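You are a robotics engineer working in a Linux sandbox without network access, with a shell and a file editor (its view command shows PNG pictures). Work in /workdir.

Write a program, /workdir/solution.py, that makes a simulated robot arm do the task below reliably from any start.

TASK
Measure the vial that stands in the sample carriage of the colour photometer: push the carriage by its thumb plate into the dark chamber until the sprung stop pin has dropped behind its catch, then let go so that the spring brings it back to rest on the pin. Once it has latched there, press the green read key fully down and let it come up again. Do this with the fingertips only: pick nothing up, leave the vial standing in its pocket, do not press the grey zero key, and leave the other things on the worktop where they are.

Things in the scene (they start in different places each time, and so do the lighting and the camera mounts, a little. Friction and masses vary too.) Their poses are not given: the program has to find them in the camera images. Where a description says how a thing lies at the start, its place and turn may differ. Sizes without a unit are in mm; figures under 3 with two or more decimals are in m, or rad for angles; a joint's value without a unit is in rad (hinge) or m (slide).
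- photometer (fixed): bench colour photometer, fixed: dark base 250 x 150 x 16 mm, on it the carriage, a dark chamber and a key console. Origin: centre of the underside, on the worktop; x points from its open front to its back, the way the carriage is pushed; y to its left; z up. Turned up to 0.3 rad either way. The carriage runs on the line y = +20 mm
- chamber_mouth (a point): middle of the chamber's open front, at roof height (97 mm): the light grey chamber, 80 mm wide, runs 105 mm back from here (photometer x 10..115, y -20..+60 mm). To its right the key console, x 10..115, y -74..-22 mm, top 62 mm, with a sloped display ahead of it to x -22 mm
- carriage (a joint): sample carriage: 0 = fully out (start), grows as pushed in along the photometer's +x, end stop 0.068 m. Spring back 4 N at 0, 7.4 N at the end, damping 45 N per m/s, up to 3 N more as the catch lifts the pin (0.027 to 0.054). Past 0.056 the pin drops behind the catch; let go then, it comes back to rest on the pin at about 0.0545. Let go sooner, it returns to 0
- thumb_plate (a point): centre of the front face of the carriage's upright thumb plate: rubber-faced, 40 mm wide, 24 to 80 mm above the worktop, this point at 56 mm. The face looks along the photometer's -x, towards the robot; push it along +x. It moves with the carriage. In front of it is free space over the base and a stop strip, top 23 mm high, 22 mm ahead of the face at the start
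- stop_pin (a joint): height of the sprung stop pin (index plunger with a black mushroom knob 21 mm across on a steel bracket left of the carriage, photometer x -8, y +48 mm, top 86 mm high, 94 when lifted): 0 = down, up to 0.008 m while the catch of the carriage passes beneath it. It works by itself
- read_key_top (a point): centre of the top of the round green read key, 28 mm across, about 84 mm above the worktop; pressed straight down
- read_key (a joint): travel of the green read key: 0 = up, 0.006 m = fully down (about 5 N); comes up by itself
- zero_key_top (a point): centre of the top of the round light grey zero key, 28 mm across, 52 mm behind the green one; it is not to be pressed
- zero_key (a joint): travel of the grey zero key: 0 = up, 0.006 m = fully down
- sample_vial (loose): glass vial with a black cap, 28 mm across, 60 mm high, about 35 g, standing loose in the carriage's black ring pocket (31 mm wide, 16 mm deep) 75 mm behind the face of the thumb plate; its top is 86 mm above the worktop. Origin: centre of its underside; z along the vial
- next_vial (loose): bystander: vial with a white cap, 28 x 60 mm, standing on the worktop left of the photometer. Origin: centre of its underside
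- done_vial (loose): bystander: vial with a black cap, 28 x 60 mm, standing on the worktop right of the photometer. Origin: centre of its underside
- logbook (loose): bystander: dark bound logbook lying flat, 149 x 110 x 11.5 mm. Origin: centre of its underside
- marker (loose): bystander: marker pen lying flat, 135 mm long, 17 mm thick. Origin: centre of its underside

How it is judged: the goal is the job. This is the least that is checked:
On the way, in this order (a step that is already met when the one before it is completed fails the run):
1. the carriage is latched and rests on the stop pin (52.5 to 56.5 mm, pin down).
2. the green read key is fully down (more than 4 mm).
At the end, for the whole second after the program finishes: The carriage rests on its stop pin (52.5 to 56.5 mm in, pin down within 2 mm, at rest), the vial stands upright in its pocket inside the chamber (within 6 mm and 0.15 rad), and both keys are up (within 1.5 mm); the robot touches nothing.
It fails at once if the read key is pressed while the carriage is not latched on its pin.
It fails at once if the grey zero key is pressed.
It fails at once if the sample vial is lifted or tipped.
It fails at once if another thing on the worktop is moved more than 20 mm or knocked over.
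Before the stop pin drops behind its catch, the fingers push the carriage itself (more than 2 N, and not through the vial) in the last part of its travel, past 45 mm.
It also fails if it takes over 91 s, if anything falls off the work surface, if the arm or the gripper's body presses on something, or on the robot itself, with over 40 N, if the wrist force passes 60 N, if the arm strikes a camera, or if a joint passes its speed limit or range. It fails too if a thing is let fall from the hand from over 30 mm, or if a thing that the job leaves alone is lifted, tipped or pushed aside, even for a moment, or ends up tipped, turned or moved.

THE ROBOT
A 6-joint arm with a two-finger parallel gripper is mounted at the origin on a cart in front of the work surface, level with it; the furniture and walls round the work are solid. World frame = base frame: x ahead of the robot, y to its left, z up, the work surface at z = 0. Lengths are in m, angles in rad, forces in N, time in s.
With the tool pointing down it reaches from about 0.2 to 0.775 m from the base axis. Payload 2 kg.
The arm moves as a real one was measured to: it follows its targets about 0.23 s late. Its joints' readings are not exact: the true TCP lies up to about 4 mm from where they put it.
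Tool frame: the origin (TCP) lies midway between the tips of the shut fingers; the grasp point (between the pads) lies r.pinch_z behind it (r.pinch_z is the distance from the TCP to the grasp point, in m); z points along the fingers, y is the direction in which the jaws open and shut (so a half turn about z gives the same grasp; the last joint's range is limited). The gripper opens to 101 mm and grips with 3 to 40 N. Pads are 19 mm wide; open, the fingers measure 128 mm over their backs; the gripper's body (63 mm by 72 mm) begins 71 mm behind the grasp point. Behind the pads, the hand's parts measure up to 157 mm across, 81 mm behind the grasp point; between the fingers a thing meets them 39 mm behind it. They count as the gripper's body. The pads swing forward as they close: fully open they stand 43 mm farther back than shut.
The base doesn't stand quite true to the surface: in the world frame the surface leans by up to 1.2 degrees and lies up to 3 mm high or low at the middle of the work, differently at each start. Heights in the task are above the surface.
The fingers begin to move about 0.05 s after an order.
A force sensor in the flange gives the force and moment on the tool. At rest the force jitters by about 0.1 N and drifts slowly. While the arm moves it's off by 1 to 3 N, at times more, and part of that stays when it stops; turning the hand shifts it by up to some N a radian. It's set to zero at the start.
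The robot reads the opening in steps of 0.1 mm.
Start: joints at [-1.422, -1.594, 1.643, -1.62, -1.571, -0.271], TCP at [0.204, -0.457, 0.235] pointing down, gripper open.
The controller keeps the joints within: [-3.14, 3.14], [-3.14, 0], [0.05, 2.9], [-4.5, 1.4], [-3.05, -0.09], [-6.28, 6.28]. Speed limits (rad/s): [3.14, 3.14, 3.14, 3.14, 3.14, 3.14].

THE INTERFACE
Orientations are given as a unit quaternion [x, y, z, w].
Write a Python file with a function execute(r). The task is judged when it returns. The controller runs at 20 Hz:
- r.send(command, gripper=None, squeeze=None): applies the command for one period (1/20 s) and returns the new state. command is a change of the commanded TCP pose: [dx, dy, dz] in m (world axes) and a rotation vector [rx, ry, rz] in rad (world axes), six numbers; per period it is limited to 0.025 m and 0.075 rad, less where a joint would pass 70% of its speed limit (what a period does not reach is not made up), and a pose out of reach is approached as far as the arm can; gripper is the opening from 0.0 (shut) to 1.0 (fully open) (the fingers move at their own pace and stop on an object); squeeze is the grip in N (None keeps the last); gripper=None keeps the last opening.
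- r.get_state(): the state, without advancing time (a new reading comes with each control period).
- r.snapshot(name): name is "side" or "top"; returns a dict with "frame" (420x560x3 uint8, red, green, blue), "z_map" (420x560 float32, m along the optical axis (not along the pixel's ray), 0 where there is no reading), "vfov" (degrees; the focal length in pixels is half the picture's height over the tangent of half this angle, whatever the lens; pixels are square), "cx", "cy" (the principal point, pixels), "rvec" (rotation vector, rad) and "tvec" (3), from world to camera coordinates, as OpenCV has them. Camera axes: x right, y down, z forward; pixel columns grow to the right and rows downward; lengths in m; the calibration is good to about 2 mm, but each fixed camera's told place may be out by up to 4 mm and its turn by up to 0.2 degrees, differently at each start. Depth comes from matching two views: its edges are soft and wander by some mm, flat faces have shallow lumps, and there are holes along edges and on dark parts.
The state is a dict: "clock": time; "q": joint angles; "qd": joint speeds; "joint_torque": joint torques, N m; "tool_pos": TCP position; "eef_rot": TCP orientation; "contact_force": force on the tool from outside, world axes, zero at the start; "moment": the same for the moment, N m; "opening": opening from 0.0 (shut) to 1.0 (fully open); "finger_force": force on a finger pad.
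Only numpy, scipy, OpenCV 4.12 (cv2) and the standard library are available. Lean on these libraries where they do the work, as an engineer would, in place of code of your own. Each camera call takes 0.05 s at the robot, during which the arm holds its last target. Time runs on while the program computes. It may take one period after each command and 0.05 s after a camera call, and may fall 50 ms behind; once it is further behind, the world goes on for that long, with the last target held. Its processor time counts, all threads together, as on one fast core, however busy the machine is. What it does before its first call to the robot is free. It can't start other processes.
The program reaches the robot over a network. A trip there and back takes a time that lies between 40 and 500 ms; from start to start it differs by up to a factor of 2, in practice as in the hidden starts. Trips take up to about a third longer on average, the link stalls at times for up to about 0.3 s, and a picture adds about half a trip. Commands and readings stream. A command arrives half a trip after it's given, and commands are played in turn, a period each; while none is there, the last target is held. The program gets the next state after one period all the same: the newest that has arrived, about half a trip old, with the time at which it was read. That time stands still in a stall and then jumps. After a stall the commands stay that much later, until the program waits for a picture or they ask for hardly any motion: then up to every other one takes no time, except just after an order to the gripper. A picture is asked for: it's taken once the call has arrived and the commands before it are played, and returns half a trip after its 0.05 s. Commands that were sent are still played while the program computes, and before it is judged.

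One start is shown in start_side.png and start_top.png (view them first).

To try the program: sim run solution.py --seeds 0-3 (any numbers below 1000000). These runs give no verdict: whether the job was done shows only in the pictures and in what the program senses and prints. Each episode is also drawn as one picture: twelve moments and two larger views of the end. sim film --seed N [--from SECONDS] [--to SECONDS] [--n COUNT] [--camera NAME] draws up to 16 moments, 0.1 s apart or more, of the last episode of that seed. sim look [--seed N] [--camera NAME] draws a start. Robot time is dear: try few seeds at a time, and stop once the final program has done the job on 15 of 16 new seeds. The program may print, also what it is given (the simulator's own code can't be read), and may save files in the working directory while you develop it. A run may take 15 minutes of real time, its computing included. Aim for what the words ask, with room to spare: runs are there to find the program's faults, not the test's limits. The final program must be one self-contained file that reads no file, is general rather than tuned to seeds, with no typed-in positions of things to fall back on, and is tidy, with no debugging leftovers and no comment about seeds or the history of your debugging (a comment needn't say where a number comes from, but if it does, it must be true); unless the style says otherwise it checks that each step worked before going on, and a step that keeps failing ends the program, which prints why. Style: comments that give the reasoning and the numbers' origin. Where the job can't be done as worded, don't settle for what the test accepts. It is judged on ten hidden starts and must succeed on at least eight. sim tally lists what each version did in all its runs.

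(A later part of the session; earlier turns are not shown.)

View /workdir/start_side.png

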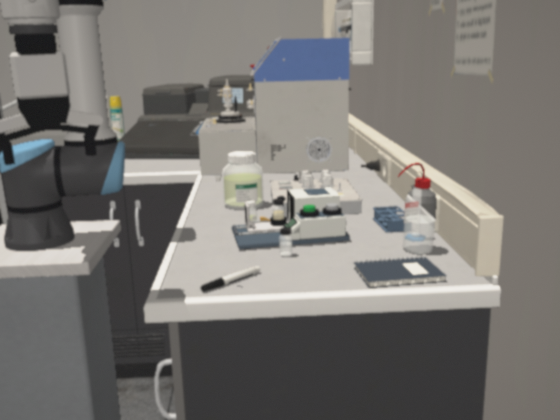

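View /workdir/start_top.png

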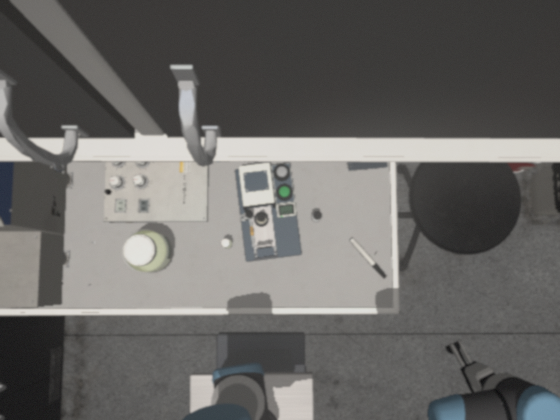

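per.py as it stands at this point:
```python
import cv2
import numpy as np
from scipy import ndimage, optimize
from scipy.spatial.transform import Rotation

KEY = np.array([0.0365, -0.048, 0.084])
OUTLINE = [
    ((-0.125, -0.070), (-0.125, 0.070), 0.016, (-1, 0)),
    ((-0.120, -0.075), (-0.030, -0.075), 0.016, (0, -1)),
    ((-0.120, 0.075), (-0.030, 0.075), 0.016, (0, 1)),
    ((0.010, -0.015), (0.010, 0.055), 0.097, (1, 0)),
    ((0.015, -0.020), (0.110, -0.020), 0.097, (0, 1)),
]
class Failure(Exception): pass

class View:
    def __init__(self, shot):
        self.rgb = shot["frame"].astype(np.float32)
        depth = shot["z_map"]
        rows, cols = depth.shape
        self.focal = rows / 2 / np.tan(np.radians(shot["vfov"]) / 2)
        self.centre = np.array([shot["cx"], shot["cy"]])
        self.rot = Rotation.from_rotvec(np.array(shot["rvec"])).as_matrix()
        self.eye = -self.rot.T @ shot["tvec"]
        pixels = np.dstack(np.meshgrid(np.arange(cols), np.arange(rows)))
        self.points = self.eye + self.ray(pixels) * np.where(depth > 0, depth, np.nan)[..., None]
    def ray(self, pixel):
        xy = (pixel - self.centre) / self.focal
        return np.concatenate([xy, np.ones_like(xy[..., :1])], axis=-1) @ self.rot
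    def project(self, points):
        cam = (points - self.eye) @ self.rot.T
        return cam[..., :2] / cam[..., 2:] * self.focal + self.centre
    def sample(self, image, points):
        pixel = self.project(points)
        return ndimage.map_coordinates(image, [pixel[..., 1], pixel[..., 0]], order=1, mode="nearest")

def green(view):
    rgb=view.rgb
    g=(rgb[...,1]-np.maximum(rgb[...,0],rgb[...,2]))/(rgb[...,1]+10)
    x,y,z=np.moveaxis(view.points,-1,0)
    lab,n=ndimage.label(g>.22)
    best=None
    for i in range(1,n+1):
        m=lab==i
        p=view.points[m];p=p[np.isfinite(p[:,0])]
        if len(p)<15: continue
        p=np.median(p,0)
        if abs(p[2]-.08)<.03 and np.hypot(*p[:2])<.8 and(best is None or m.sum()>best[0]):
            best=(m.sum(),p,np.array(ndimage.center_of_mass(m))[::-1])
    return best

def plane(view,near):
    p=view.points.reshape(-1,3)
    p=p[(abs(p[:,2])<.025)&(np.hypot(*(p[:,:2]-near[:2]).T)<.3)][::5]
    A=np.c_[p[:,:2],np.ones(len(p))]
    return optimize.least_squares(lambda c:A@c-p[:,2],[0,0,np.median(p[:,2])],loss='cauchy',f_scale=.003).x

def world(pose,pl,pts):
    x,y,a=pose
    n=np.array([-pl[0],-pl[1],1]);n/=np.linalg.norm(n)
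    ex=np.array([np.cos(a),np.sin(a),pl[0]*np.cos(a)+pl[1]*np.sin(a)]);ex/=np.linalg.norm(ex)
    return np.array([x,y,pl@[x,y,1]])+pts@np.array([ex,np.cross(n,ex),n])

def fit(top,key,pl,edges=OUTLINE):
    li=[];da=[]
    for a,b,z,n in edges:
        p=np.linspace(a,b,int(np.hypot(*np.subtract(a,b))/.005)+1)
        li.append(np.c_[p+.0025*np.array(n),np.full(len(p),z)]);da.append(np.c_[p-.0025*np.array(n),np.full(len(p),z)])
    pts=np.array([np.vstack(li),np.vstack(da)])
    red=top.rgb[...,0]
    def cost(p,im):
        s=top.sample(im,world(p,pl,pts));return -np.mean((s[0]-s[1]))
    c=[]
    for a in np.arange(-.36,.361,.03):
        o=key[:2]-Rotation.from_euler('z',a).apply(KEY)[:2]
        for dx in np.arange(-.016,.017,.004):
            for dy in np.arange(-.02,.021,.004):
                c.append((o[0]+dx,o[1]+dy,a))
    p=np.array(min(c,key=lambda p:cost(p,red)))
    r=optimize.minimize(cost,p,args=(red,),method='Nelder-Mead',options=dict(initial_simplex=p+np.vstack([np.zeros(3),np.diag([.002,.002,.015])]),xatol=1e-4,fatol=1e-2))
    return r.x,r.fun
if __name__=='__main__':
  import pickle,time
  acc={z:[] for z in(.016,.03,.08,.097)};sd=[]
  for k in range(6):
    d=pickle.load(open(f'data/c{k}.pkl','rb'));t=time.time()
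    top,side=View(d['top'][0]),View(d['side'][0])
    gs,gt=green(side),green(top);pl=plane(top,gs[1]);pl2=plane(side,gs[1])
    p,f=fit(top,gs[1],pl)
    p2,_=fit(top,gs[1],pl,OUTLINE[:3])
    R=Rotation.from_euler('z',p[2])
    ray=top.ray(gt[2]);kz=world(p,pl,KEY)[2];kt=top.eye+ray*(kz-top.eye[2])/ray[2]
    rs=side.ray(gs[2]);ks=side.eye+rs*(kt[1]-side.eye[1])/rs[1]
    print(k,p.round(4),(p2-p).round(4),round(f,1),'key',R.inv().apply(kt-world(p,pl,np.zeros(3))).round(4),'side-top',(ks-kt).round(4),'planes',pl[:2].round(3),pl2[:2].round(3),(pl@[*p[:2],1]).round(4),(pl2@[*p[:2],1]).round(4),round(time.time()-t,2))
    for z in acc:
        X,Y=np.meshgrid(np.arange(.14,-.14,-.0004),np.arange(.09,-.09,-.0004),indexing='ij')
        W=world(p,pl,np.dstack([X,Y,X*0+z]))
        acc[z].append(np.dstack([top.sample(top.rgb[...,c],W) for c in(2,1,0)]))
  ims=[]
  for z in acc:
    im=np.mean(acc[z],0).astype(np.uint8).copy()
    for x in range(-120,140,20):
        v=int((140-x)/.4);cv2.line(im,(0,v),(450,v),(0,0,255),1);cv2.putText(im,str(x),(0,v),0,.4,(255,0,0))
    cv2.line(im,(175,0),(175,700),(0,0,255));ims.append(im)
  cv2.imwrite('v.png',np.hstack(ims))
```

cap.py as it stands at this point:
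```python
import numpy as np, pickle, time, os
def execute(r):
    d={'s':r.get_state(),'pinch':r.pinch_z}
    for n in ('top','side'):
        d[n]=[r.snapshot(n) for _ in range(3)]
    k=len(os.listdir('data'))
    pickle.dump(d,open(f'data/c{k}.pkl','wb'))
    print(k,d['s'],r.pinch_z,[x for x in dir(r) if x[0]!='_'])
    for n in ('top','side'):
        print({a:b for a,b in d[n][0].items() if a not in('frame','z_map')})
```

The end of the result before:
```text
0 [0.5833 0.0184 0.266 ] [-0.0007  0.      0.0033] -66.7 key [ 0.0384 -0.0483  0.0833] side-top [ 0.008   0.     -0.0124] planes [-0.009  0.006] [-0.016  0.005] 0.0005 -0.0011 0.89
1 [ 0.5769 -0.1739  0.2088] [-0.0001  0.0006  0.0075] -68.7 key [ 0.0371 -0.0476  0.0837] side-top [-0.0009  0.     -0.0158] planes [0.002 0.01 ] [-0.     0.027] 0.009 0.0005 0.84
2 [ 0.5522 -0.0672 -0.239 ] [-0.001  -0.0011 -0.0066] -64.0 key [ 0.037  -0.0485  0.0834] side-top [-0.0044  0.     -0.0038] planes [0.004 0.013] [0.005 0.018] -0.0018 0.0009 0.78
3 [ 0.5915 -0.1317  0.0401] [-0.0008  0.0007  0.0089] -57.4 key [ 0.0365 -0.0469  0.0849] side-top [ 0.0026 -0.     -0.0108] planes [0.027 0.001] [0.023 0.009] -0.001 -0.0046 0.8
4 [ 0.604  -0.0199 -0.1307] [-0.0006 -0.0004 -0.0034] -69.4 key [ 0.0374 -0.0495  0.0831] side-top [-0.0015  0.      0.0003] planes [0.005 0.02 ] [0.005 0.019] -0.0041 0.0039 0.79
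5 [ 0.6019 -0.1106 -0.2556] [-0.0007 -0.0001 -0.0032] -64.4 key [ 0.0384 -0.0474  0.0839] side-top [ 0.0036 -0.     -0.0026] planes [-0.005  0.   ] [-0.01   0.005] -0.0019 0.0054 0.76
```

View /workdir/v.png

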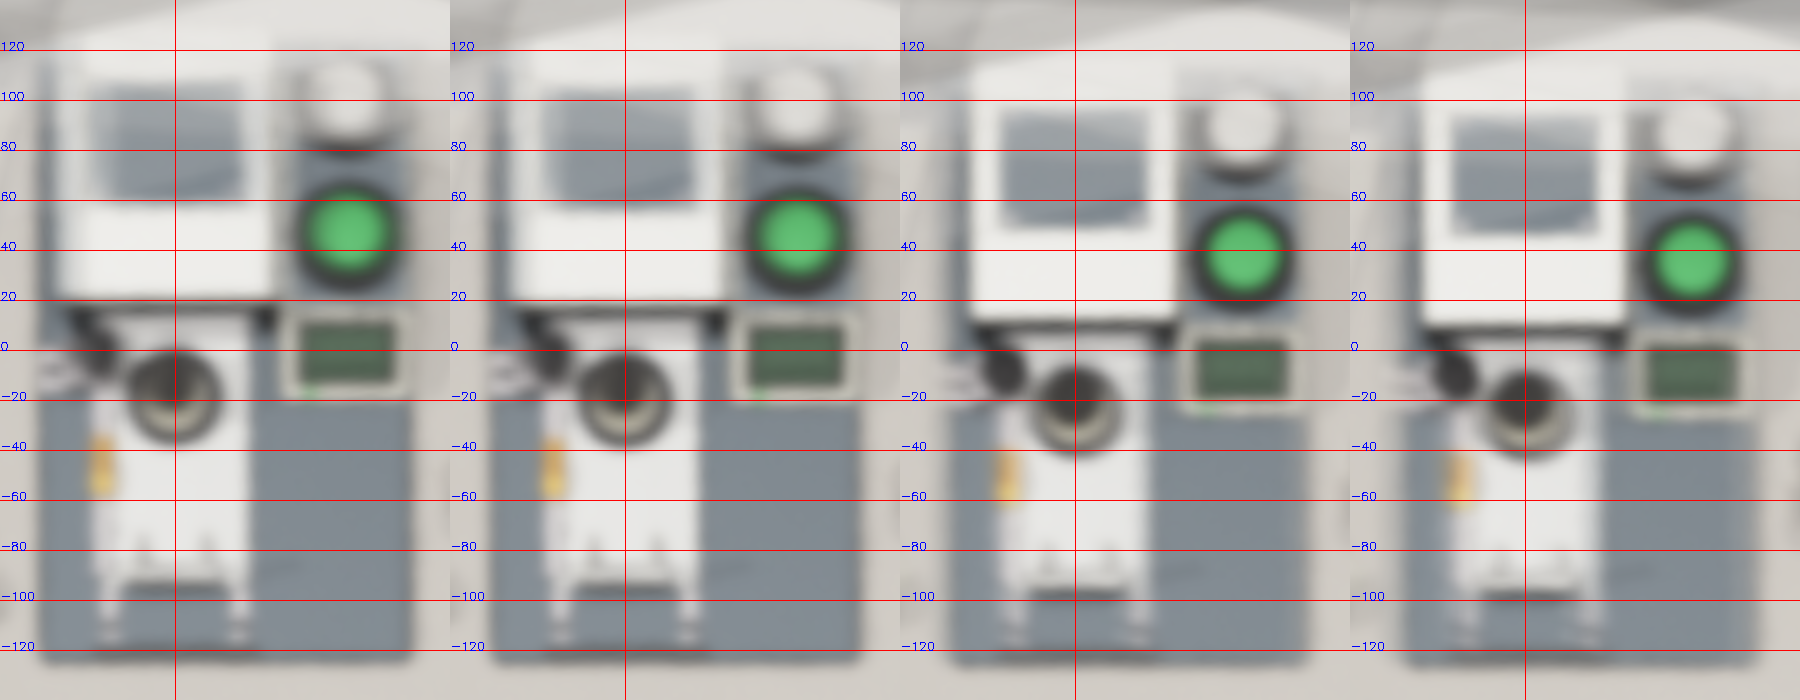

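```bash
cd /workdir; sed '/^if __name__/,$d' per.py > t1.py; cat >> t1.py <<'E'
import pickle
def execute(r):
    top,side=View(r.snapshot('top')),View(r.snapshot('side'))
    gs=green(side);pl=plane(top,gs[1]);p,f=fit(top,gs[1],pl)
    O=world(p,pl,np.zeros(3));B=(world(p,pl,np.eye(3))-O).T
    s=r.get_state();cmd=B.T@(s['tool_pos']-O);log=[];ph=['']
    def step(d,rv=np.zeros(3)):
        nonlocal cmd,s
        s=r.send(np.r_[B@d,rv],gripper=0.0,squeeze=20);cmd=cmd+d
        log.append((ph[0],s['clock'],cmd.copy(),B.T@(s['tool_pos']-O),B.T@s['contact_force'],s['opening']))
    def move(g,v,rv=np.zeros(3),smooth=True,lim=None):
        d=np.array(g)-cmd;n=int(np.linalg.norm(d)/v/.05)+2
        t=np.linspace(0,1,n+1);t=t*t*(3-2*t) if smooth else t
        f0=log[-1][4] if log else 0
        for w in np.diff(t):
            step(d*w,rv*w)
            if lim and np.linalg.norm(log[-1][4]-f0)>lim: print('lim');return
    def hold(t):
        for _ in range(int(t/.05)):step(np.zeros(3))
    Rg=Rotation.from_matrix(B@np.diag([1,-1,-1]))
    rv=(Rg*Rotation.from_quat(s['eef_rot']).inv()).as_rotvec()
    ph[0]='go';move([-.125,.02,.15],.12,rv);hold(1);move([-.125,.02,.05],.06);hold(1.5)
    shots={'a':r.snapshot('side')}
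    ph[0]='push';move([-.1045+.058,.02,.05],.012,smooth=False,lim=15);hold(1.5)
    for i in range(7):
        if log[-1][4][0]<-12:break
        move(cmd+[.002,0,0],.01);hold(1.2)
    shots['b']=r.snapshot('side')
    ph[0]='back';move(cmd-[.03,0,0],.01,smooth=False);hold(1)
    ph[0]='over';move([cmd[0],.02,.13],.06);move([.037,-.048,.13],.08);move([.037,-.048,.1],.04);hold(1.5)
    shots['c']=r.snapshot('side')
    ph[0]='press';f0=log[-1][4]
    for i in range(30):
        move(cmd-[0,0,.001],.02);hold(.7)
        if log[-1][4][2]-f0[2]>9:break
    hold(1);shots['d']=r.snapshot('side')
    ph[0]='up';move([.037,-.048,.15],.04);hold(1)
    pickle.dump((log,shots,p,pl),open('log1.pkl','wb'))
E
sim run t1.py --seeds 0; python3 - <<'E'
import pickle,numpy as np,cv2
np.set_printoptions(precision=2,suppress=True)
log,sh,p,pl=pickle.load(open('log1.pkl','rb'))
for i,l in enumerate(log):
    if i%(4 if l[0] in('push','back') else 8)==0: print(l[0],round(l[1],2),l[2]*1e3,l[3]*1e3,l[4])
cv2.imwrite('v.png',np.vstack([np.hstack([cv2.resize(sh[k]['frame'][100:280,200:400,::-1],None,fx=4,fy=4,interpolation=cv2.INTER_CUBIC) for k in kk]) for kk in('ab','cd')]))
E
```

View /workdir/v.png

```text
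seed 0: ran (58.06 s, 0.31 s of it while the program computed)
  peaks (forces smoothed over 0.04 s; joint_speed as a share of its limit): {'wrist_N': 10.45, 'joint_speed': 0.12}
seed 0 drawn, picture: /workdir/pics/film_7_0.png
1 run
go 1.18 [-422.75 -196.75  228.75] [-422.96 -196.91  228.8 ] [-0.01 -0.32 -0.18]
go 1.62 [-406.94 -185.25  224.57] [-422.81 -196.81  228.76] [-0.18 -0.09  0.13]
go 1.98 [-371.06 -159.13  215.08] [-414.21 -190.56  226.43] [-0.72 -0.68 -0.11]
go 2.4 [-322.09 -123.47  202.12] [-382.65 -167.85  218.2 ] [-1.31  0.13 -0.85]
go 2.8 [-267.    -83.37  187.55] [-343.76 -139.68  207.93] [-1.15 -0.06 -1.42]
go 3.17 [-212.79  -43.91  173.22] [-296.13 -105.27  195.38] [-4.07  0.32 -1.04]
go 3.6 [-166.43  -10.16  160.96] [-236.53  -61.94  179.63] [-5.49  0.22 -1.68]
go 3.98 [-134.91   12.78  152.62] [-189.15  -27.28  167.05] [-5.78 -0.96 -0.17]
go 4.42 [-125.   20.  150.] [-146.47    4.1   155.72] [-6.96 -0.59  0.12]
go 4.79 [-125.   20.  150.] [-127.97   17.8   150.79] [-6.63 -1.93 -0.35]
go 5.2 [-125.   20.  150.] [-125.1    19.93  150.02] [-6.87 -1.97 -0.36]
go 5.61 [-125.     20.    144.46] [-125.   20.  150.] [-6.5  -1.84  0.19]
go 6.0 [-125.     20.    118.86] [-124.97   19.96  147.93] [-5.62 -1.59  0.78]
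go 6.41 [-125.    20.    85.2] [-124.93   19.91  128.84] [-6.38 -1.69  0.29]
go 6.82 [-125.     20.     57.81] [-124.89   19.87   98.64] [-6.08 -2.06 -0.04]
go 7.22 [-125.   20.   50.] [-124.94   19.92   67.97] [-6.39 -0.98 -0.06]
go 7.62 [-125.   20.   50.] [-125.02   20.03   51.69] [-6.05 -1.48  0.12]
go 7.96 [-125.   20.   50.] [-125.     20.01   50.1 ] [-6.   -1.52  0.24]
go 8.42 [-125.   20.   50.] [-125.   20.   50.] [-5.75 -1.47  0.22]
push 9.34 [-122.62   20.     50.  ] [-125.   20.   50.] [-5.78 -1.49  0.17]
push 9.5 [-120.24   20.     50.  ] [-124.99   20.     50.  ] [-6.19 -1.51  0.14]
push 9.72 [-117.86   20.     50.  ] [-123.79   19.99   50.  ] [-6.57 -1.87  0.01]
push 9.93 [-115.48   20.     50.  ] [-121.83   19.99   50.  ] [-6.82 -1.52  0.11]
push 10.14 [-113.11   20.     50.  ] [-119.49   20.     50.  ] [-6.39 -1.22 -0.07]
push 10.32 [-110.73   20.     50.  ] [-117.42   19.99   50.  ] [-6.67 -2.2   0.02]
push 10.53 [-108.35   20.     50.  ] [-114.86   20.     50.  ] [-6.33 -1.68  0.08]
push 10.74 [-105.97   20.     50.  ] [-112.38   20.     50.  ] [-6.42 -2.12  0.35]
push 10.93 [-103.59   20.     50.  ] [-110.1   20.    50. ] [-6.47 -2.04 -0.27]
push 11.14 [-101.21   20.     50.  ] [-107.62   20.     50.  ] [-7.35 -1.78  0.08]
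push 11.33 [-98.83  20.    50.  ] [-105.46   20.     50.  ] [-7.18 -1.75 -0.33]
push 11.47 [-96.45  20.    50.  ] [-104.32   19.98   49.99] [-11.8   -0.74   2.68]
push 11.73 [-94.08  20.    50.  ] [-101.2    20.     49.98] [-11.02  -0.88   3.54]
push 11.93 [-91.7  20.   50. ] [-98.94  20.02  49.98] [-11.52  -0.71   3.73]
push 12.12 [-89.32  20.    50.  ] [-96.57  20.04  49.97] [-11.44  -0.56   3.66]
push 12.34 [-86.94  20.    50.  ] [-94.    20.06  49.96] [-11.87   0.34   3.77]
push 12.52 [-84.56  20.    50.  ] [-91.93  20.08  49.96] [-11.73   0.57   3.5 ]
push 12.74 [-82.18  20.    50.  ] [-89.27  20.1   49.95] [-12.15   0.26   4.24]
push 12.9 [-79.8  20.   50. ] [-87.4   20.12  49.94] [-12.15   0.68   4.01]
push 13.14 [-77.42  20.    50.  ] [-84.53  20.14  49.93] [-12.15   0.28   4.32]
push 13.33 [-75.05  20.    50.  ] [-82.26  20.16  49.92] [-12.83   0.75   4.03]
push 13.5 [-72.67  20.    50.  ] [-80.28  20.18  49.92] [-13.01   1.29   4.14]
push 13.72 [-70.29  20.    50.  ] [-77.64  20.21  49.91] [-14.05   1.18   4.49]
push 13.93 [-67.91  20.    50.  ] [-75.26  20.22  49.89] [-14.26   1.62   5.28]
push 14.14 [-65.53  20.    50.  ] [-72.79  20.24  49.88] [-13.95   2.03   4.63]
push 14.34 [-63.15  20.    50.  ] [-70.42  20.26  49.87] [-14.54   1.67   5.32]
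push 14.53 [-60.77  20.    50.  ] [-68.16  20.29  49.86] [-14.07   1.96   5.5 ]
push 14.73 [-58.39  20.    50.  ] [-65.79  20.3   49.86] [-14.57   2.15   5.08]
push 14.94 [-56.02  20.    50.  ] [-63.33  20.32  49.85] [-15.05   1.67   5.1 ]
push 15.14 [-53.64  20.    50.  ] [-60.87  20.35  49.85] [-14.16   2.95   4.69]
push 15.32 [-51.26  20.    50.  ] [-58.69  20.38  49.84] [-13.71   2.6    4.66]
push 15.5 [-48.88  20.    50.  ] [-56.62  20.39  49.83] [-13.75   2.11   4.85]
push 15.72 [-46.5  20.   50. ] [-54.02  20.41  49.82] [-12.72   2.79   4.4 ]
push 15.94 [-46.5  20.   50. ] [-51.25  20.41  49.8 ] [-11.47   2.     2.16]
push 16.07 [-46.5  20.   50. ] [-49.9   20.39  49.79] [-13.9    2.12   4.31]
push 16.32 [-46.5  20.   50. ] [-47.68  20.41  49.79] [-14.11   2.68   4.29]
push 16.54 [-46.5  20.   50. ] [-47.24  20.42  49.78] [-14.05   2.42   4.14]
push 16.73 [-46.5  20.   50. ] [-47.18  20.42  49.79] [-13.78   2.68   3.96]
push 16.88 [-46.5  20.   50. ] [-47.17  20.42  49.78] [-13.78   2.75   4.03]
push 17.12 [-46.5  20.   50. ] [-47.16  20.42  49.78] [-13.81   2.4    4.1 ]
back 17.82 [-47.47  20.    50.  ] [-47.16  20.42  49.79] [-14.13   2.51   4.21]
back 17.99 [-49.4  20.   50. ] [-47.16  20.42  49.79] [-13.77   2.67   4.2 ]
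back 18.22 [-51.34  20.    50.  ] [-47.56  20.37  49.79] [-13.15   1.67   3.28]
back 18.38 [-53.27  20.    50.  ] [-48.38  20.37  49.79] [-12.7    1.95   3.57]
back 18.6 [-55.21  20.    50.  ] [-50.11  20.35  49.8 ] [-12.71   1.91   3.48]
back 18.82 [-57.15  20.    50.  ] [-51.62  20.    50.01] [-6.04 -1.22 -0.1 ]
back 18.98 [-59.08  20.    50.  ] [-53.14  20.    50.  ] [-5.82 -2.05 -0.3 ]
back 19.22 [-61.02  20.    50.  ] [-55.4   19.99  50.  ] [-5.95 -1.26  0.25]
back 19.43 [-62.95  20.    50.  ] [-57.5  20.   50. ] [-6.07 -1.39  0.03]
back 19.59 [-64.89  20.    50.  ] [-59.03  20.    50.  ] [-5.65 -1.29 -0.12]
back 19.82 [-66.82  20.    50.  ] [-61.2   20.    50.01] [-6.16 -1.82  0.46]
back 20.02 [-68.76  20.    50.  ] [-63.22  20.    50.  ] [-5.99 -1.51  0.23]
back 20.23 [-70.69  20.    50.  ] [-65.16  20.    50.  ] [-6.22 -1.39 -0.02]
back 20.43 [-72.63  20.    50.  ] [-67.09  20.    50.  ] [-5.83 -1.92 -0.27]
back 20.61 [-74.56  20.    50.  ] [-68.87  20.    50.  ] [-5.37 -1.69 -0.08]
back 20.82 [-76.5  20.   50. ] [-70.88  19.99  50.01] [-5.92 -1.66  0.04]
back 20.98 [-76.5  20.   50. ] [-72.5   20.    49.99] [-6.09 -2.03  0.19]
back 21.23 [-76.5  20.   50. ] [-74.84  20.    50.  ] [-5.35 -2.06  0.19]
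back 21.39 [-76.5  20.   50. ] [-76.  20.  50.] [-6.09 -1.42  0.36]
back 21.62 [-76.5  20.   50. ] [-76.43  20.    50.  ] [-5.89 -1.38  0.03]
back 21.82 [-76.5  20.   50. ] [-76.48  20.    50.  ] [-5.72 -1.31  0.05]
over 22.15 [-76.5   20.    65.86] [-76.5  20.   50. ] [-6.09 -1.08 -0.07]
over 22.62 [-76.5   20.    98.51] [-76.52  20.03  54.15] [-6.56 -2.01 -0.42]
over 23.02 [-76.5   20.   125.57] [-76.46  19.95  74.99] [-7.19 -1.11 -0.69]
over 23.38 [-72.39  17.54 130.  ] [-76.38  19.89 103.27] [-6.03 -1.34 -0.21]
over 23.81 [-45.62   1.5  130.  ] [-76.39  19.9  127.16] [-5.8  -1.49 -0.28]
over 24.06 [ -7.67 -21.24 130.  ] [-72.92  17.86 129.67] [-6.76 -1.18 -0.99]
over 24.62 [ 25.2  -40.93 130.  ] [-34.99  -4.97 130.22] [-6.04 -1.38  0.7 ]
over 25.03 [ 37.  -48.  129.7] [  3.03 -27.77 130.21] [-5.98 -1.61 -1.27]
over 25.39 [ 37.   -48.   113.68] [ 28.42 -42.92 130.06] [-6.53 -1.62  0.05]
over 25.78 [ 37. -48. 100.] [ 36.6  -47.78 127.17] [-6.2  -1.03  0.64]
over 26.2 [ 37. -48. 100.] [ 37.   -48.02 109.47] [-6.98 -2.12 -0.58]
over 26.63 [ 37. -48. 100.] [ 36.99 -47.99 100.38] [-6.39 -1.51 -0.01]
over 26.92 [ 37. -48. 100.] [ 37.   -48.   100.04] [-6.4  -1.86  0.2 ]
press 27.96 [ 37.   -48.    99.26] [ 37. -48. 100.] [-6.56 -1.93 -0.05]
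press 28.35 [ 37. -48.  99.] [ 37.01 -48.01  99.83] [-6.52 -1.91  0.23]
press 28.77 [ 37.   -48.    98.26] [ 37.   -48.    99.03] [-6.17 -1.48  0.14]
press 29.14 [ 37. -48.  98.] [ 37.01 -48.01  98.85] [-5.82 -2.03  0.47]
press 29.57 [ 37.   -48.    97.26] [ 37.   -48.    98.03] [-6.31 -1.8   0.14]
press 29.96 [ 37. -48.  97.] [ 37.01 -48.01  97.79] [-5.93 -1.52  0.15]
press 30.38 [ 37.   -48.    96.26] [ 37.   -48.    97.03] [-5.91 -1.66  0.38]
press 30.77 [ 37. -48.  96.] [ 37.01 -48.01  96.74] [-5.92 -1.38  0.35]
press 31.13 [ 37.   -48.    95.26] [ 37.   -48.    96.05] [-6.37 -1.81  0.55]
press 31.57 [ 37. -48.  95.] [ 37.01 -48.01  95.8 ] [-6.13 -1.89  0.96]
press 31.82 [ 37.   -48.    94.26] [ 37.   -48.    95.13] [-5.86 -1.73  0.79]
press 32.35 [ 37. -48.  94.] [ 37.01 -48.01  94.9 ] [-6.45 -1.54  0.37]
press 32.77 [ 37.   -48.    93.26] [ 36.99 -48.    94.04] [-5.87 -1.85  0.29]
press 33.12 [ 37. -48.  93.] [ 37.   -48.01  93.85] [-6.27 -1.42  0.59]
press 33.58 [ 37.   -48.    92.26] [ 37.   -48.    93.03] [-5.76 -1.5   0.48]
press 33.98 [ 37. -48.  92.] [ 37.01 -48.    92.76] [-6.23 -2.    0.45]
press 34.38 [ 37.   -48.    91.26] [ 37.   -48.    92.03] [-5.96 -1.68  0.41]
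press 34.77 [ 37. -48.  91.] [ 37. -48.  92.] [-5.73 -1.67  0.76]
press 35.17 [ 37.   -48.    90.26] [ 37.  -48.   91.1] [-5.9  -1.92  0.17]
press 35.52 [ 37. -48.  90.] [ 37.   -48.    90.95] [-6.07 -1.85  0.62]
press 35.95 [ 37.   -48.    89.26] [ 37.   -47.99  90.04] [-6.26 -1.55  0.59]
press 36.37 [ 37. -48.  89.] [ 37.01 -48.    89.87] [-6.33 -1.82  0.51]
press 36.76 [ 37.   -48.    88.26] [ 37.   -47.99  89.05] [-6.18 -1.55  0.68]
press 37.16 [ 37. -48.  88.] [ 37.01 -48.01  88.77] [-6.45 -1.51  0.81]
press 37.56 [ 37.   -48.    87.26] [ 37.   -47.99  88.03] [-6.18 -1.7   0.67]
press 37.94 [ 37. -48.  87.] [ 37.01 -48.01  87.86] [-6.34 -1.84  1.17]
press 38.38 [ 37.   -48.    86.26] [ 37.   -48.    87.03] [-6.13 -2.18  0.24]
press 38.7 [ 37. -48.  86.] [ 37.   -48.    86.96] [-6.01 -2.06  0.43]
press 39.16 [ 37.   -48.    85.26] [ 37.   -47.99  86.04] [-6.13 -1.69  0.34]
press 39.55 [ 37. -48.  85.] [ 37.   -48.01  85.85] [-6.04 -1.67  0.2 ]
press 39.98 [ 37.   -48.    84.26] [ 36.99 -48.    85.03] [-6.11 -1.49  0.56]
press 40.3 [ 37. -48.  84.] [ 37.   -48.    84.97] [-6.2  -1.24  0.6 ]
press 40.74 [ 37.   -48.    83.26] [ 37.   -48.    84.05] [-6.05 -1.35  0.69]
press 41.17 [ 37. -48.  83.] [ 37.01 -48.    83.79] [-5.99 -1.14  0.85]
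press 41.57 [ 37.   -48.    82.26] [ 37.   -48.    83.04] [-5.82 -1.5   0.61]
press 41.98 [ 37. -48.  82.] [ 37.01 -48.    82.79] [-5.8  -1.55  0.18]
press 42.35 [ 37.   -48.    81.26] [ 37.   -48.    82.05] [-6.04 -1.68  0.2 ]
press 42.7 [ 37. -48.  81.] [ 37.01 -48.    81.92] [-5.85 -1.61  0.42]
press 43.17 [ 37.   -48.    80.26] [ 37.   -47.99  81.03] [-5.88 -1.6   0.42]
press 43.57 [ 37. -48.  80.] [ 37.01 -48.01  80.83] [-6.05 -1.65  0.56]
press 43.88 [ 37.   -48.    79.26] [ 36.99 -48.    80.09] [-6.16 -1.74  0.46]
press 44.38 [ 37. -48.  79.] [ 37.01 -48.    79.82] [-6.26 -1.7   0.26]
press 44.74 [ 37.   -48.    78.26] [ 37.   -47.99  79.05] [-6.6  -1.49  0.06]
press 45.17 [ 37. -48.  78.] [ 37.   -48.    78.74] [-6.59 -1.91  0.71]
press 45.56 [ 37.   -48.    77.26] [ 37.   -47.99  78.03] [-6.47 -1.81  0.31]
press 45.98 [ 37. -48.  77.] [ 37.01 -48.01  77.9 ] [-6.25 -1.64  0.21]
press 46.37 [ 37.   -48.    76.26] [ 37.   -48.    77.05] [-6.26 -1.56  0.38]
press 46.74 [ 37. -48.  76.] [ 37.01 -48.01  76.93] [-6.8  -1.9   0.37]
press 47.15 [ 37.   -48.    75.26] [ 37.01 -48.01  76.16] [-6.76 -1.24  1.81]
press 47.54 [ 37. -48.  75.] [ 37.01 -48.02  76.04] [-6.9  -1.08  1.83]
press 47.96 [ 37.   -48.    74.26] [ 37.01 -48.01  75.2 ] [-6.77 -1.05  2.6 ]
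press 48.3 [ 37. -48.  74.] [ 37.01 -48.01  75.09] [-7.13 -1.09  2.79]
press 48.77 [ 37.   -48.    73.26] [ 37.01 -48.01  74.23] [-7.28 -0.94  2.9 ]
press 49.17 [ 37. -48.  73.] [ 37.02 -48.01  73.94] [-7.29 -0.43  3.21]
press 49.58 [ 37.   -48.    72.26] [ 37.02 -48.02  73.28] [-7.38 -0.71  3.38]
press 49.97 [ 37. -48.  72.] [ 37.02 -48.02  73.09] [-7.42 -0.56  3.42]
press 50.38 [ 37.   -48.    71.26] [ 37.02 -48.02  72.32] [-7.3  -0.52  4.18]
press 50.73 [ 37. -48.  71.] [ 37.02 -48.02  72.24] [-7.68 -0.35  4.31]
press 51.16 [ 37.   -48.    70.26] [ 37.02 -48.02  71.37] [-7.8  -0.38  4.57]
press 51.5 [ 37. -48.  70.] [ 37.02 -48.03  71.28] [-7.82 -0.38  4.54]
press 51.94 [ 37. -48.  70.] [ 37.03 -48.03  70.41] [-8.11 -0.44  4.84]
press 52.38 [ 37. -48.  70.] [ 37.03 -48.03  70.37] [-7.69 -0.58  4.95]
press 52.73 [ 37. -48.  70.] [ 37.02 -48.03  70.37] [-7.98 -0.47  4.74]
up 53.65 [ 37.   -48.    74.43] [ 37.03 -48.03  70.37] [-8.02 -0.57  5.  ]
up 54.0 [ 37.   -48.    90.74] [ 36.99 -48.    71.3 ] [-7.84 -0.36  3.92]
up 54.48 [ 37.   -48.   112.85] [ 37.   -48.    84.57] [-6.57 -1.53 -0.69]
up 54.86 [ 37.   -48.   134.14] [ 37.03 -48.03 104.14] [-6.94 -1.78 -0.53]
up 55.27 [ 37.   -48.   147.96] [ 37.05 -48.04 127.04] [-6.48 -1.55 -0.25]
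up 55.67 [ 37. -48. 150.] [ 37.04 -48.03 143.86] [-6.19 -2.3   0.37]
up 56.02 [ 37. -48. 150.] [ 37.01 -48.01 149.49] [-6.11 -1.92 -0.22]
up 56.43 [ 37. -48. 150.] [ 37.   -48.   149.99] [-6.33 -1.84 -0.41]
```

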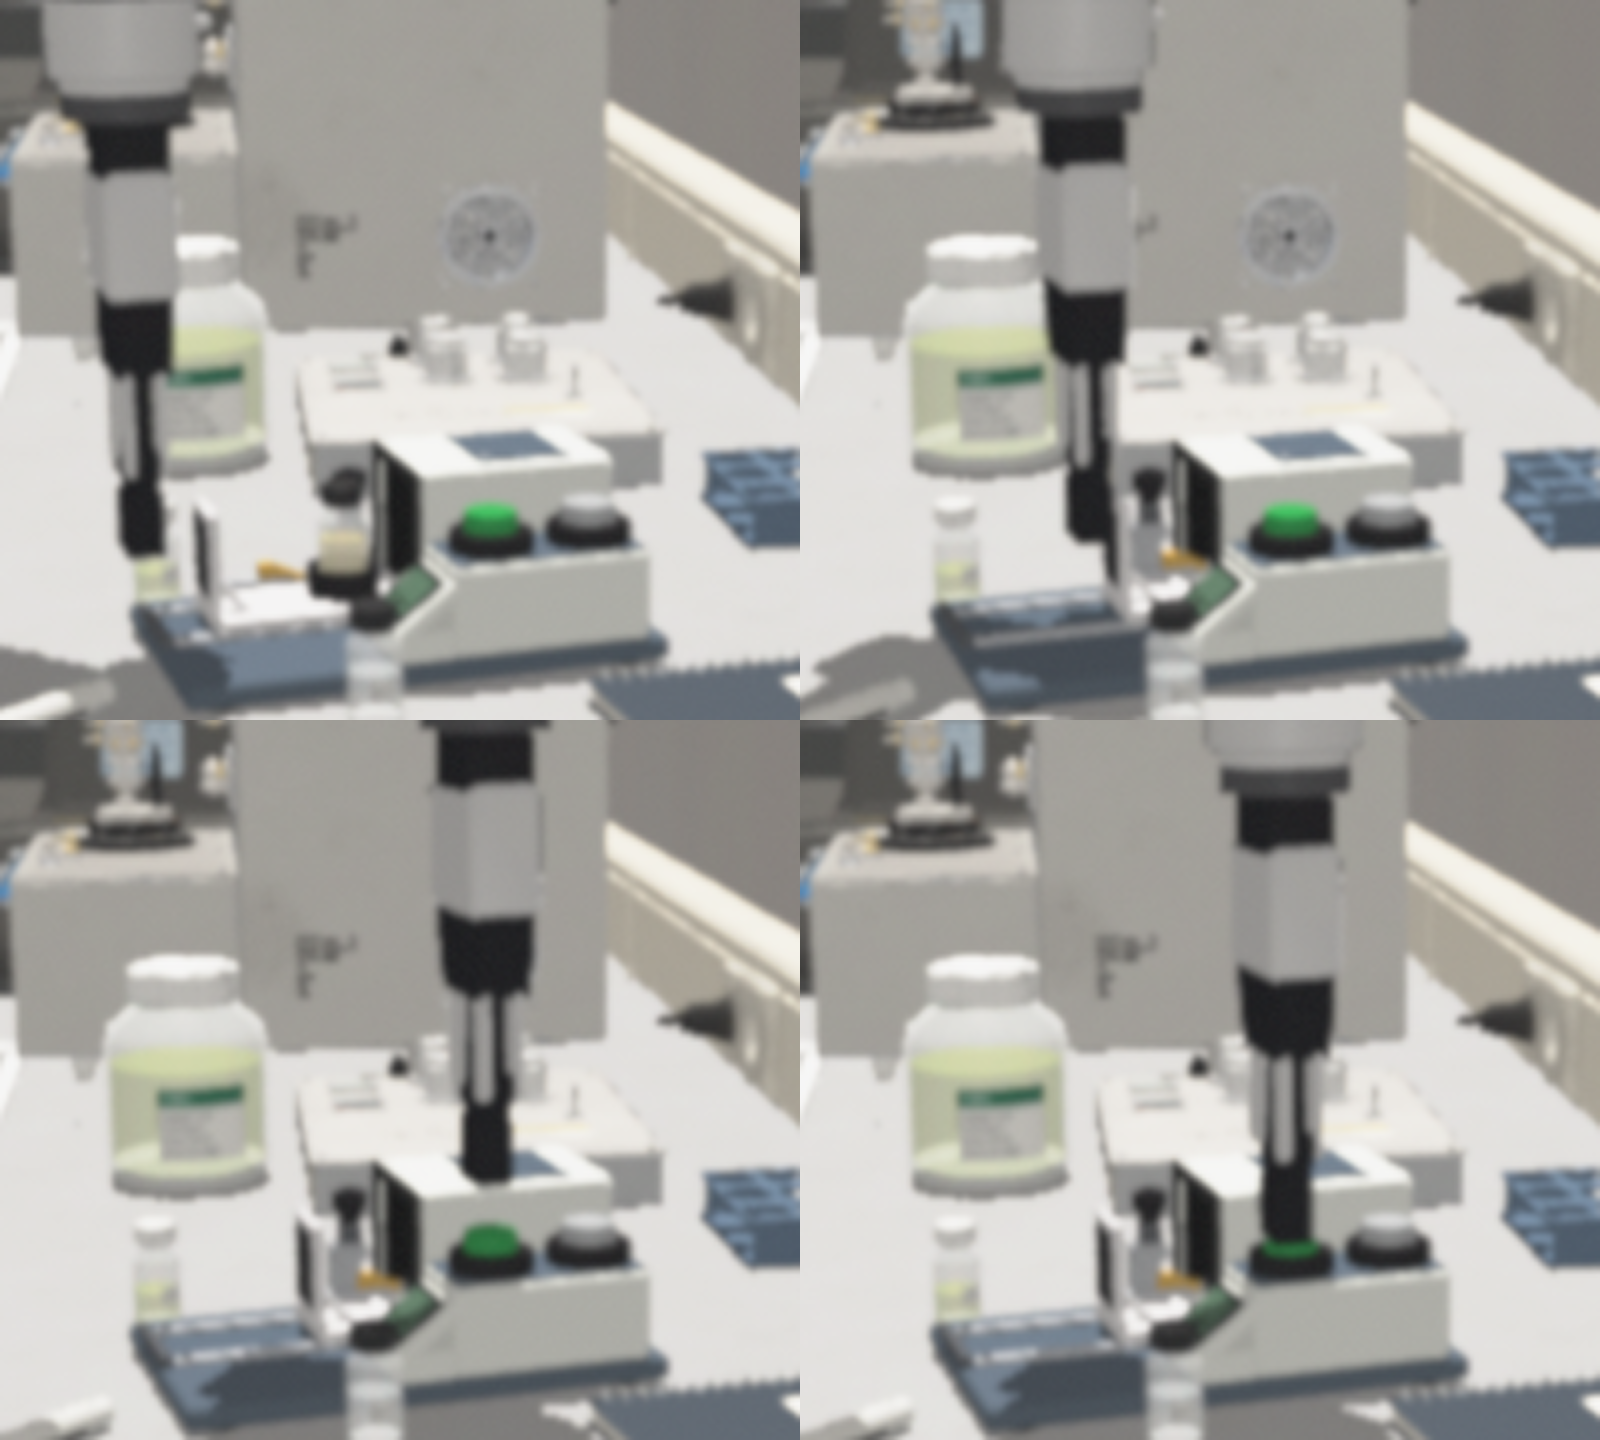

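```bash
cd /workdir; cat > solution.py <<'E'
"""Latch the photometer's sample carriage, then press its green read key.

The cameras place the photometer to some millimetres, which is enough to meet a
40 mm plate and a 28 mm key. The strokes need more than that, so they are measured
by touch. All is done with the shut fingers pointing down.

Units: m, N, s, rad. Positions are in the photometer's frame unless marked "world".
"""
import numpy as np
from scipy import ndimage, optimize
from scipy.spatial.transform import Rotation

PERIOD = 0.05
TRIES = 3
X, Y, Z = np.eye(3)

# The photometer, from the task's description. The x of the plate and of the key
# are not given there and were measured in rectified top pictures.
PLATE = np.array([-0.095, 0.020, 0.056])
KEY = np.array([0.037, -0.048, 0.084])
LATCHED = 0.0545
KEY_TRAVEL = 0.006
# Edges between light and dark in the top view: two ends, height, direction to the
# light side. Only the front part, as the wall cabinet may hide the back.
EDGES = [
    ((-0.125, -0.070), (-0.125, 0.070), 0.016, (-1, 0)),    # base, front
    ((-0.120, -0.075), (-0.030, -0.075), 0.016, (0, -1)),   # base, right
    ((-0.120, 0.075), (-0.030, 0.075), 0.016, (0, 1)),      # base, left
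    ((0.010, -0.015), (0.010, 0.055), 0.097, (1, 0)),       # chamber roof, front
    ((0.015, -0.020), (0.050, -0.020), 0.097, (0, 1)),      # chamber roof, right
]

PAD_HALF_WIDTH = 0.0095
PUSH_HEIGHT = 0.050     # fingertips at about the middle of the plate (24 to 80 mm)
CLEAR_HEIGHT = 0.135    # well over the highest part, the roof at 97 mm
# The cameras' and the arm's stated errors add up to some 15 mm at the worst.
SEARCH = 0.020
FORCE_LIMIT = 30.0      # the job needs about 10 N; the wrist may take 60 N


class Failure(Exception):
    """A step did not work; the message says why."""


def retry(step):
    """Call step(attempt) until it works; the last failure is passed on."""
    for attempt in range(TRIES - 1):
        try:
            return step(attempt)
        except Failure as why:
            print(f"trying again: {why}")
    return step(TRIES - 1)


# ------------------------------------------------------------------ seeing

class View:
    """One picture, with its camera model and the world point of each pixel."""

    def __init__(self, shot):
        self.rgb = shot["frame"].astype(float)
        depth = np.where(shot["z_map"] > 0, shot["z_map"], np.nan)
        rows, cols = depth.shape
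        self.focal = rows / 2 / np.tan(np.radians(shot["vfov"]) / 2)
        self.centre = np.array([shot["cx"], shot["cy"]])
        self.rot = Rotation.from_rotvec(np.array(shot["rvec"])).as_matrix()
        self.shift = np.array(shot["tvec"])
        pixels = np.dstack(np.meshgrid(np.arange(cols), np.arange(rows)))
        rays = np.dstack([(pixels - self.centre) / self.focal, np.ones_like(depth)])
        self.points = (rays * depth[..., None] - self.shift) @ self.rot

    def red_at(self, points):
        """Red level at world points: the channel in which the bluish base is darkest."""
        cam = points @ self.rot.T + self.shift
        col, row = np.moveaxis(cam[..., :2] / cam[..., 2:] * self.focal + self.centre, -1, 0)
        return ndimage.map_coordinates(self.rgb[..., 0], [row, col], order=1, mode="nearest")

    def green_spots(self):
        """World positions of the green patches that are in reach, at the key's height."""
        red, green, blue = np.moveaxis(self.rgb, -1, 0)
        # The key's green exceeds its other channels by about 40 %.
        mask = (green - np.maximum(red, blue) > 0.22 * green + 5) & np.isfinite(self.points[..., 0])
        labels, _ = ndimage.label(mask)
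        patches = [self.points[at] for at in ndimage.value_indices(labels, ignore_value=0).values()]
        spots = [np.median(patch, axis=0) for patch in patches if len(patch) >= 15]
        return [p for p in spots if abs(p[2] - KEY[2]) < 0.035 and np.hypot(*p[:2]) < 0.8]

    def worktop(self, near):
        """(a, b, c) of the world plane z = ax + by + c; the loss ignores what lies on it."""
        points = self.points.reshape(-1, 3)[::5]
        points = points[(np.abs(points[:, 2]) < 0.025)
                        & (np.linalg.norm(points[:, :2] - near[:2], axis=1) < 0.3)]
        design = np.c_[points[:, :2], np.ones(len(points))]
        return optimize.least_squares(lambda plane: design @ plane - points[:, 2], np.zeros(3),
                                      loss="cauchy", f_scale=0.003).x


class Frame:
    """The photometer's frame: standing on the worktop plane at world (x, y, yaw)."""

    def __init__(self, pose, plane):
        x, y, yaw = pose
        forward = np.array([np.cos(yaw), np.sin(yaw), plane @ [np.cos(yaw), np.sin(yaw), 0]])
        up = np.array([-plane[0], -plane[1], 1])
        axes = np.column_stack([forward, np.cross(up, forward), up])
        self.axes = axes / np.linalg.norm(axes, axis=0)
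        self.origin = np.array([x, y, plane @ [x, y, 1]])

    def to_world(self, points):
        return self.origin + points @ self.axes.T

    def from_world(self, points):
        return (points - self.origin) @ self.axes


def edge_probes():
    """Points every 5 mm along EDGES, one pixel (2.5 mm) to the light and to the dark side."""
    light, dark = [], []
    for start, end, height, to_light in EDGES:
        count = int(np.linalg.norm(np.subtract(end, start)) / 0.005) + 1
        line = np.linspace([*start, height], [*end, height], count)
        offset = 0.0025 * np.array([*to_light, 0])
        light.append(line + offset)
        dark.append(line - offset)
    return np.array([np.vstack(light), np.vstack(dark)])


def fit_outline(top, plane, key):
    """Fit EDGES to the top view, given a rough world key position: (contrast, frame)."""
    probes = edge_probes()

    def cost(pose):
        light, dark = top.red_at(Frame(pose, plane).to_world(probes))
        return -np.mean((light - dark) / (light + dark + 1))

    # A grid over the stated turn of 0.3 rad and the doubt in the key, then refinement.
    shifts = np.arange(-SEARCH, SEARCH + 0.001, 0.004)
    grid = []
    for yaw in np.arange(-0.36, 0.37, 0.03):
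        x, y, _ = key - Rotation.from_rotvec(yaw * Z).apply(KEY)
        grid += [(x + dx, y + dy, yaw) for dx in shifts for dy in shifts]
    start = np.array(min(grid, key=cost))
    simplex = start + np.vstack([np.zeros(3), np.diag([0.002, 0.002, 0.015])])
    best = optimize.minimize(cost, start, method="Nelder-Mead", options={"initial_simplex": simplex})
    return -best.fun, Frame(best.x, plane)


def find_photometer(r):
    """The side view, which the cabinet does not block, finds the key; the top view the pose."""
    side, top = View(r.snapshot("side")), View(r.snapshot("top"))
    # A label may be green too; only the key has the photometer's outline round it.
    # The cameras' height errors are independent, so their planes are averaged.
    fits = [fit_outline(top, (top.worktop(spot) + side.worktop(spot)) / 2, spot)
            for spot in side.green_spots()]
    if not fits:
        raise Failure("no green key in the side view")
    contrast, frame = max(fits, key=lambda fit: fit[0])
    if contrast < 0.12:     # a true fit gives about 0.2
        raise Failure(f"the photometer's outline does not fit (contrast {contrast:.2f})")
    print(f"photometer at {frame.origin.round(3)}, outline contrast {contrast:.2f}")
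    return frame


# ------------------------------------------------------------------ moving

class Arm:
    """Moves the shut fingers in the photometer's frame and keeps the commanded target."""

    def __init__(self, r, frame):
        self.r, self.frame = r, frame
        self.state = r.get_state()
        self.target = self.position
        self.zero = np.zeros(3)

    @property
    def position(self):
        return self.frame.from_world(self.state["tool_pos"])

    @property
    def force(self):
        return self.state["contact_force"] @ self.frame.axes - self.zero

    def step(self, shift=(0, 0, 0), turn=(0, 0, 0)):
        self.state = self.r.send(np.r_[self.frame.axes @ shift, turn], gripper=0.0, squeeze=20)
        self.target = self.target + shift

    def check_force(self):
        force = np.linalg.norm(self.force)
        if force > FORCE_LIMIT:
            raise Failure(f"unexpected force of {force:.0f} N at {self.position.round(3)}")

    def tare(self):
        """Zero the force at rest; its offset changes by some N with every large move."""
        readings = []
        for _ in range(8):
            self.step()
            readings.append(self.force)
        self.zero = self.zero + np.mean(readings, axis=0)

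    def move(self, goal, speed, turn=(0, 0, 0), guarded=True):
        """Go through free space to goal, starting and stopping softly, and wait to arrive."""
        shift = goal - self.target
        periods = int(np.linalg.norm(shift) / speed / PERIOD) + 4
        shares = np.diff((1 - np.cos(np.linspace(0, np.pi, periods + 1))) / 2)
        # Lag, network and a stall come to under 1.5 s, so 4 s more is ample for arriving.
        for share in np.r_[shares, np.zeros(round(4 / PERIOD))]:
            self.step(shift * share, np.multiply(turn, share))
            if guarded:
                self.check_force()
            if share == 0 and np.linalg.norm(self.position - goal) < 0.0005:
                return
        raise Failure(f"the arm did not reach {goal.round(3)}")

    def slide(self, axis, goal, speed, lead, until=np.inf):
        """Feel along a unit axis to coordinate goal, or until it is resisted with `until` N.

        Readings come too late to stop on, so the target is never put more than `lead`
        beyond the last reported position. The arm gives about 1 mm per 12 N (measured),
        so the lead also bounds the force against anything rigid.
        Returns rows of (coordinate, resisting force), one for each new reading.
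        """
        trace, clock = [], None
        distance = abs(goal - self.target @ axis)
        sign = np.sign(goal - self.target @ axis)
        # In 3 s the arm always advances by more than half the lead unless it is blocked.
        for _ in range(int((3 + distance / min(speed, lead / 6)) / PERIOD)):
            ahead = sign * (self.target - self.position) @ axis
            left = sign * (goal - self.target @ axis)
            self.step(sign * axis * np.clip(min(left, lead - ahead), 0, speed * PERIOD))
            self.check_force()
            if self.state["clock"] != clock:
                clock = self.state["clock"]
                trace.append((self.position @ axis, -self.force @ axis))
            resisted = len(trace) >= 3 and min(force for _, force in trace[-3:]) > until
            # Under the springs' load the arm stays up to 1 mm short of its target.
            if resisted or abs(goal - self.position @ axis) < 0.0015:
                return np.array(trace)
        raise Failure(f"the fingers are blocked at {self.position.round(3)}")

    def rise(self, guarded=True):
        height = max(self.target[2], CLEAR_HEIGHT)
        self.move(np.r_[self.target[:2], height], 0.06, guarded=guarded)


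def find_touch(trace, stiffness):
    """Where a preloaded spring of known stiffness (N/m) is met in a trace, and its preload.

    The force is fitted as offset + (preload + stiffness * depth) past the touch. Fitting
    the whole trace needs no threshold, which the sensor's wandering offset would upset.
    """
    place, force = trace[np.argsort(trace[:, 0])].T

    def fit(touch):
        design = np.c_[np.ones(len(place)), place > touch]
        rest = force - stiffness * np.maximum(place - touch, 0)
        levels = np.linalg.lstsq(design, rest, rcond=None)[0]
        return np.sum((design @ levels - rest) ** 2), touch, levels[1]

    if len(place) < 10:
        raise Failure("too few force readings")
    return min(map(fit, ((place[1:] + place[:-1]) / 2)[2:-2]))[1:]


# ------------------------------------------------------------------ the job

CARRIAGE_SPRING = (7.4 - 4.0) / 0.068   # N/m, from the description
KEY_SPRING = 600.0                      # N/m, measured, over a preload of about 1.3 N
# The TCP when the pads' leading sides touch the plate of the carriage that is out.
PLATE_TOUCH = np.array([PLATE[0] - PAD_HALF_WIDTH, PLATE[1], PUSH_HEIGHT])


def approach(arm):
    """Come above the free space before the plate, with the jaws across the line of push.

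    The push then acts in the direction in which the fingers cannot swing.
    """
    wanted = Rotation.from_matrix(arm.frame.axes * [1, -1, -1])
    turn = (wanted * Rotation.from_quat(arm.state["eef_rot"]).inv()).as_rotvec()
    arm.move(np.array([PLATE_TOUCH[0] - SEARCH, PLATE[1], CLEAR_HEIGHT]), 0.12, turn)
    if arm.state["opening"] > 0.05:
        raise Failure("the fingers did not shut")


def feel_plate(arm):
    """Push a short way in and return the TCP's x at which the plate was met."""
    arm.move(PLATE_TOUCH - SEARCH * X, 0.05)
    arm.tare()
    trace = arm.slide(X, PLATE_TOUCH[0] + SEARCH, speed=0.010, lead=0.008)
    touch, preload = find_touch(trace, CARRIAGE_SPRING)
    if preload < 2.5:       # the spring holds the carriage out with 4 N
        raise Failure(f"the thumb plate was not felt (force step {preload:.1f} N)")
    print(f"plate met {1000 * (touch - PLATE_TOUCH[0]):+.1f} mm from where it was seen, "
          f"force step {preload:.1f} N")
    return touch


def latch_carriage(arm, touch, attempt):
    """Push past the pin, ease back, and check that the carriage stays behind on the pin."""
    # 62 mm is midway between the pin's drop (56) and the end stop (68); 1.5 mm is added
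    # as slide() ends that much early. Should the end stop be met, 15 N ends the push.
    depth = 0.0635 + 0.002 * attempt
    arm.slide(X, touch + LATCHED, speed=0.012, lead=0.008)
    pushed = arm.slide(X, touch + depth, speed=0.006, lead=0.003, until=15.0)
    trace = arm.slide(X, touch + LATCHED - 0.014, speed=0.008, lead=0.008)
    release, drop = find_touch(trace, CARRIAGE_SPRING)
    # An unlatched carriage would follow the fingers and keep pressing with some 6 N.
    if drop < 3.5 or abs(release - touch - LATCHED) > 0.004:
        raise Failure(f"the carriage did not latch (force fell by {drop:.1f} N "
                      f"at {1000 * (release - touch):.1f} mm)")
    print(f"carriage pushed to {1000 * (pushed[-1, 0] - touch):.1f} mm, "
          f"rests at {1000 * (release - touch):.1f} mm, force fell by {drop:.1f} N")


def press_key(arm, key):
    """Press the key onto its stop, let it up, and check the travel in both directions."""
    arm.move(key + SEARCH * Z, 0.05)
    arm.tare()
    deepest = -key[2] + SEARCH + KEY_TRAVEL
    # A 3 mm lead ends inside the key's travel. From there 1.3 mm allows some 15 N at the
    # most, and 8 N, well over the 5 N of the key's spring, means that it is on its stop.
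    down = np.vstack([arm.slide(-Z, deepest, speed=0.006, lead=0.003, until=2.5),
                      arm.slide(-Z, deepest, speed=0.003, lead=0.0013, until=8.0)])
    bottom, force = down[-1]
    up = arm.slide(-Z, bottom - 2.5 * KEY_TRAVEL, speed=0.005, lead=0.005)
    if force < 8.0:
        raise Failure("the read key's stop was not felt")
    # Readings over 6 N belong to the stop, not to the spring.
    pressed, rose = (bottom - find_touch(t[t[:, 1] < 6.0], KEY_SPRING)[0] for t in (down, up))
    report = f"down {1000 * pressed:.1f} mm with {force:.1f} N, up {1000 * rose:.1f} mm"
    if min(pressed, rose) < KEY_TRAVEL - 0.0015:
        raise Failure(f"the read key's travel was short: {report}")
    print(f"read key met {1000 * (pressed - bottom - key[2]):+.1f} mm from where it was seen, {report}")


def measure_vial(arm):
    approach(arm)
    touch = retry(lambda _: feel_plate(arm))
    retry(lambda attempt: latch_carriage(arm, touch, attempt))
    arm.rise()
    # The touch corrects the cameras' error along x. Aiming 2 mm to the right of the
    # key's centre leaves more room to the chamber's wall, 28 mm to its left.
    key = KEY + (touch - PLATE_TOUCH[0]) * X - 0.002 * Y
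    arm.move(np.r_[key[:2], CLEAR_HEIGHT], 0.08)
    retry(lambda _: press_key(arm, key))


def execute(r):
    try:
        arm = Arm(r, retry(lambda _: find_photometer(r)))
        try:
            measure_vial(arm)
        finally:
            # Straight up leads away from everything, whether the job was done or not.
            arm.rise(guarded=False)
    except Failure as why:
        print(f"stopped: {why}")
    else:
        print("done: carriage latched, read key pressed and up again")
E
python3 - <<'E'
import pickle,solution as S,time
for k in range(6):
    d=pickle.load(open(f'data/c{k}.pkl','rb'))
    class R:
        def snapshot(s,n):return d[n][0]
    t=time.time();f=S.find_photometer(R());print(len(S.View(d['side'][0]).green_spots()),f.axes[:,0],time.time()-t)
    top=S.View(d['top'][0]);import numpy as np
    print('  decoys',[round(S.fit_outline(top,top.worktop(f.origin),np.array(p))[0],2) for p in([.45,.25,.08],[.6,.25,.08],f.origin+[.04,.03,0],f.origin+[-.03,-.05,0])])
E
```

```text
photometer at [ 0.583  0.018 -0.   ], outline contrast 0.24
1 [ 0.96450712  0.26387209 -0.00987581] 0.6064448356628418
  decoys [np.float64(0.01), np.float64(0.03), np.float64(0.08), np.float64(0.05)]
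photometer at [ 0.577 -0.174  0.005], outline contrast 0.22
1 [0.97860488 0.20569077 0.00487806] 0.6472082138061523
  decoys [np.float64(0.01), np.float64(0.05), np.float64(0.22), np.float64(0.04)]
photometer at [ 0.552 -0.068 -0.   ], outline contrast 0.21
1 [ 0.97122285 -0.2381698   0.00114663] 0.6302585601806641
  decoys [np.float64(0.0), np.float64(0.05), np.float64(0.07), np.float64(0.1)]
photometer at [ 0.591 -0.132 -0.003], outline contrast 0.19
1 [0.99883472 0.0412452  0.02506075] 0.48549795150756836
  decoys [np.float64(0.0), np.float64(0.05), np.float64(0.19), np.float64(0.05)]
photometer at [ 0.604 -0.02  -0.   ], outline contrast 0.21
1 [ 0.99152103 -0.1299254   0.0023321 ] 0.4893770217895508
  decoys [np.float64(0.0), np.float64(0.05), np.float64(0.06), np.float64(0.07)]
photometer at [ 0.601 -0.11   0.002], outline contrast 0.21
1 [ 0.96765949 -0.25210541 -0.00882971] 0.47762250900268555
  decoys [np.float64(0.02), np.float64(0.03), np.float64(0.05), np.float64(0.08)]
```

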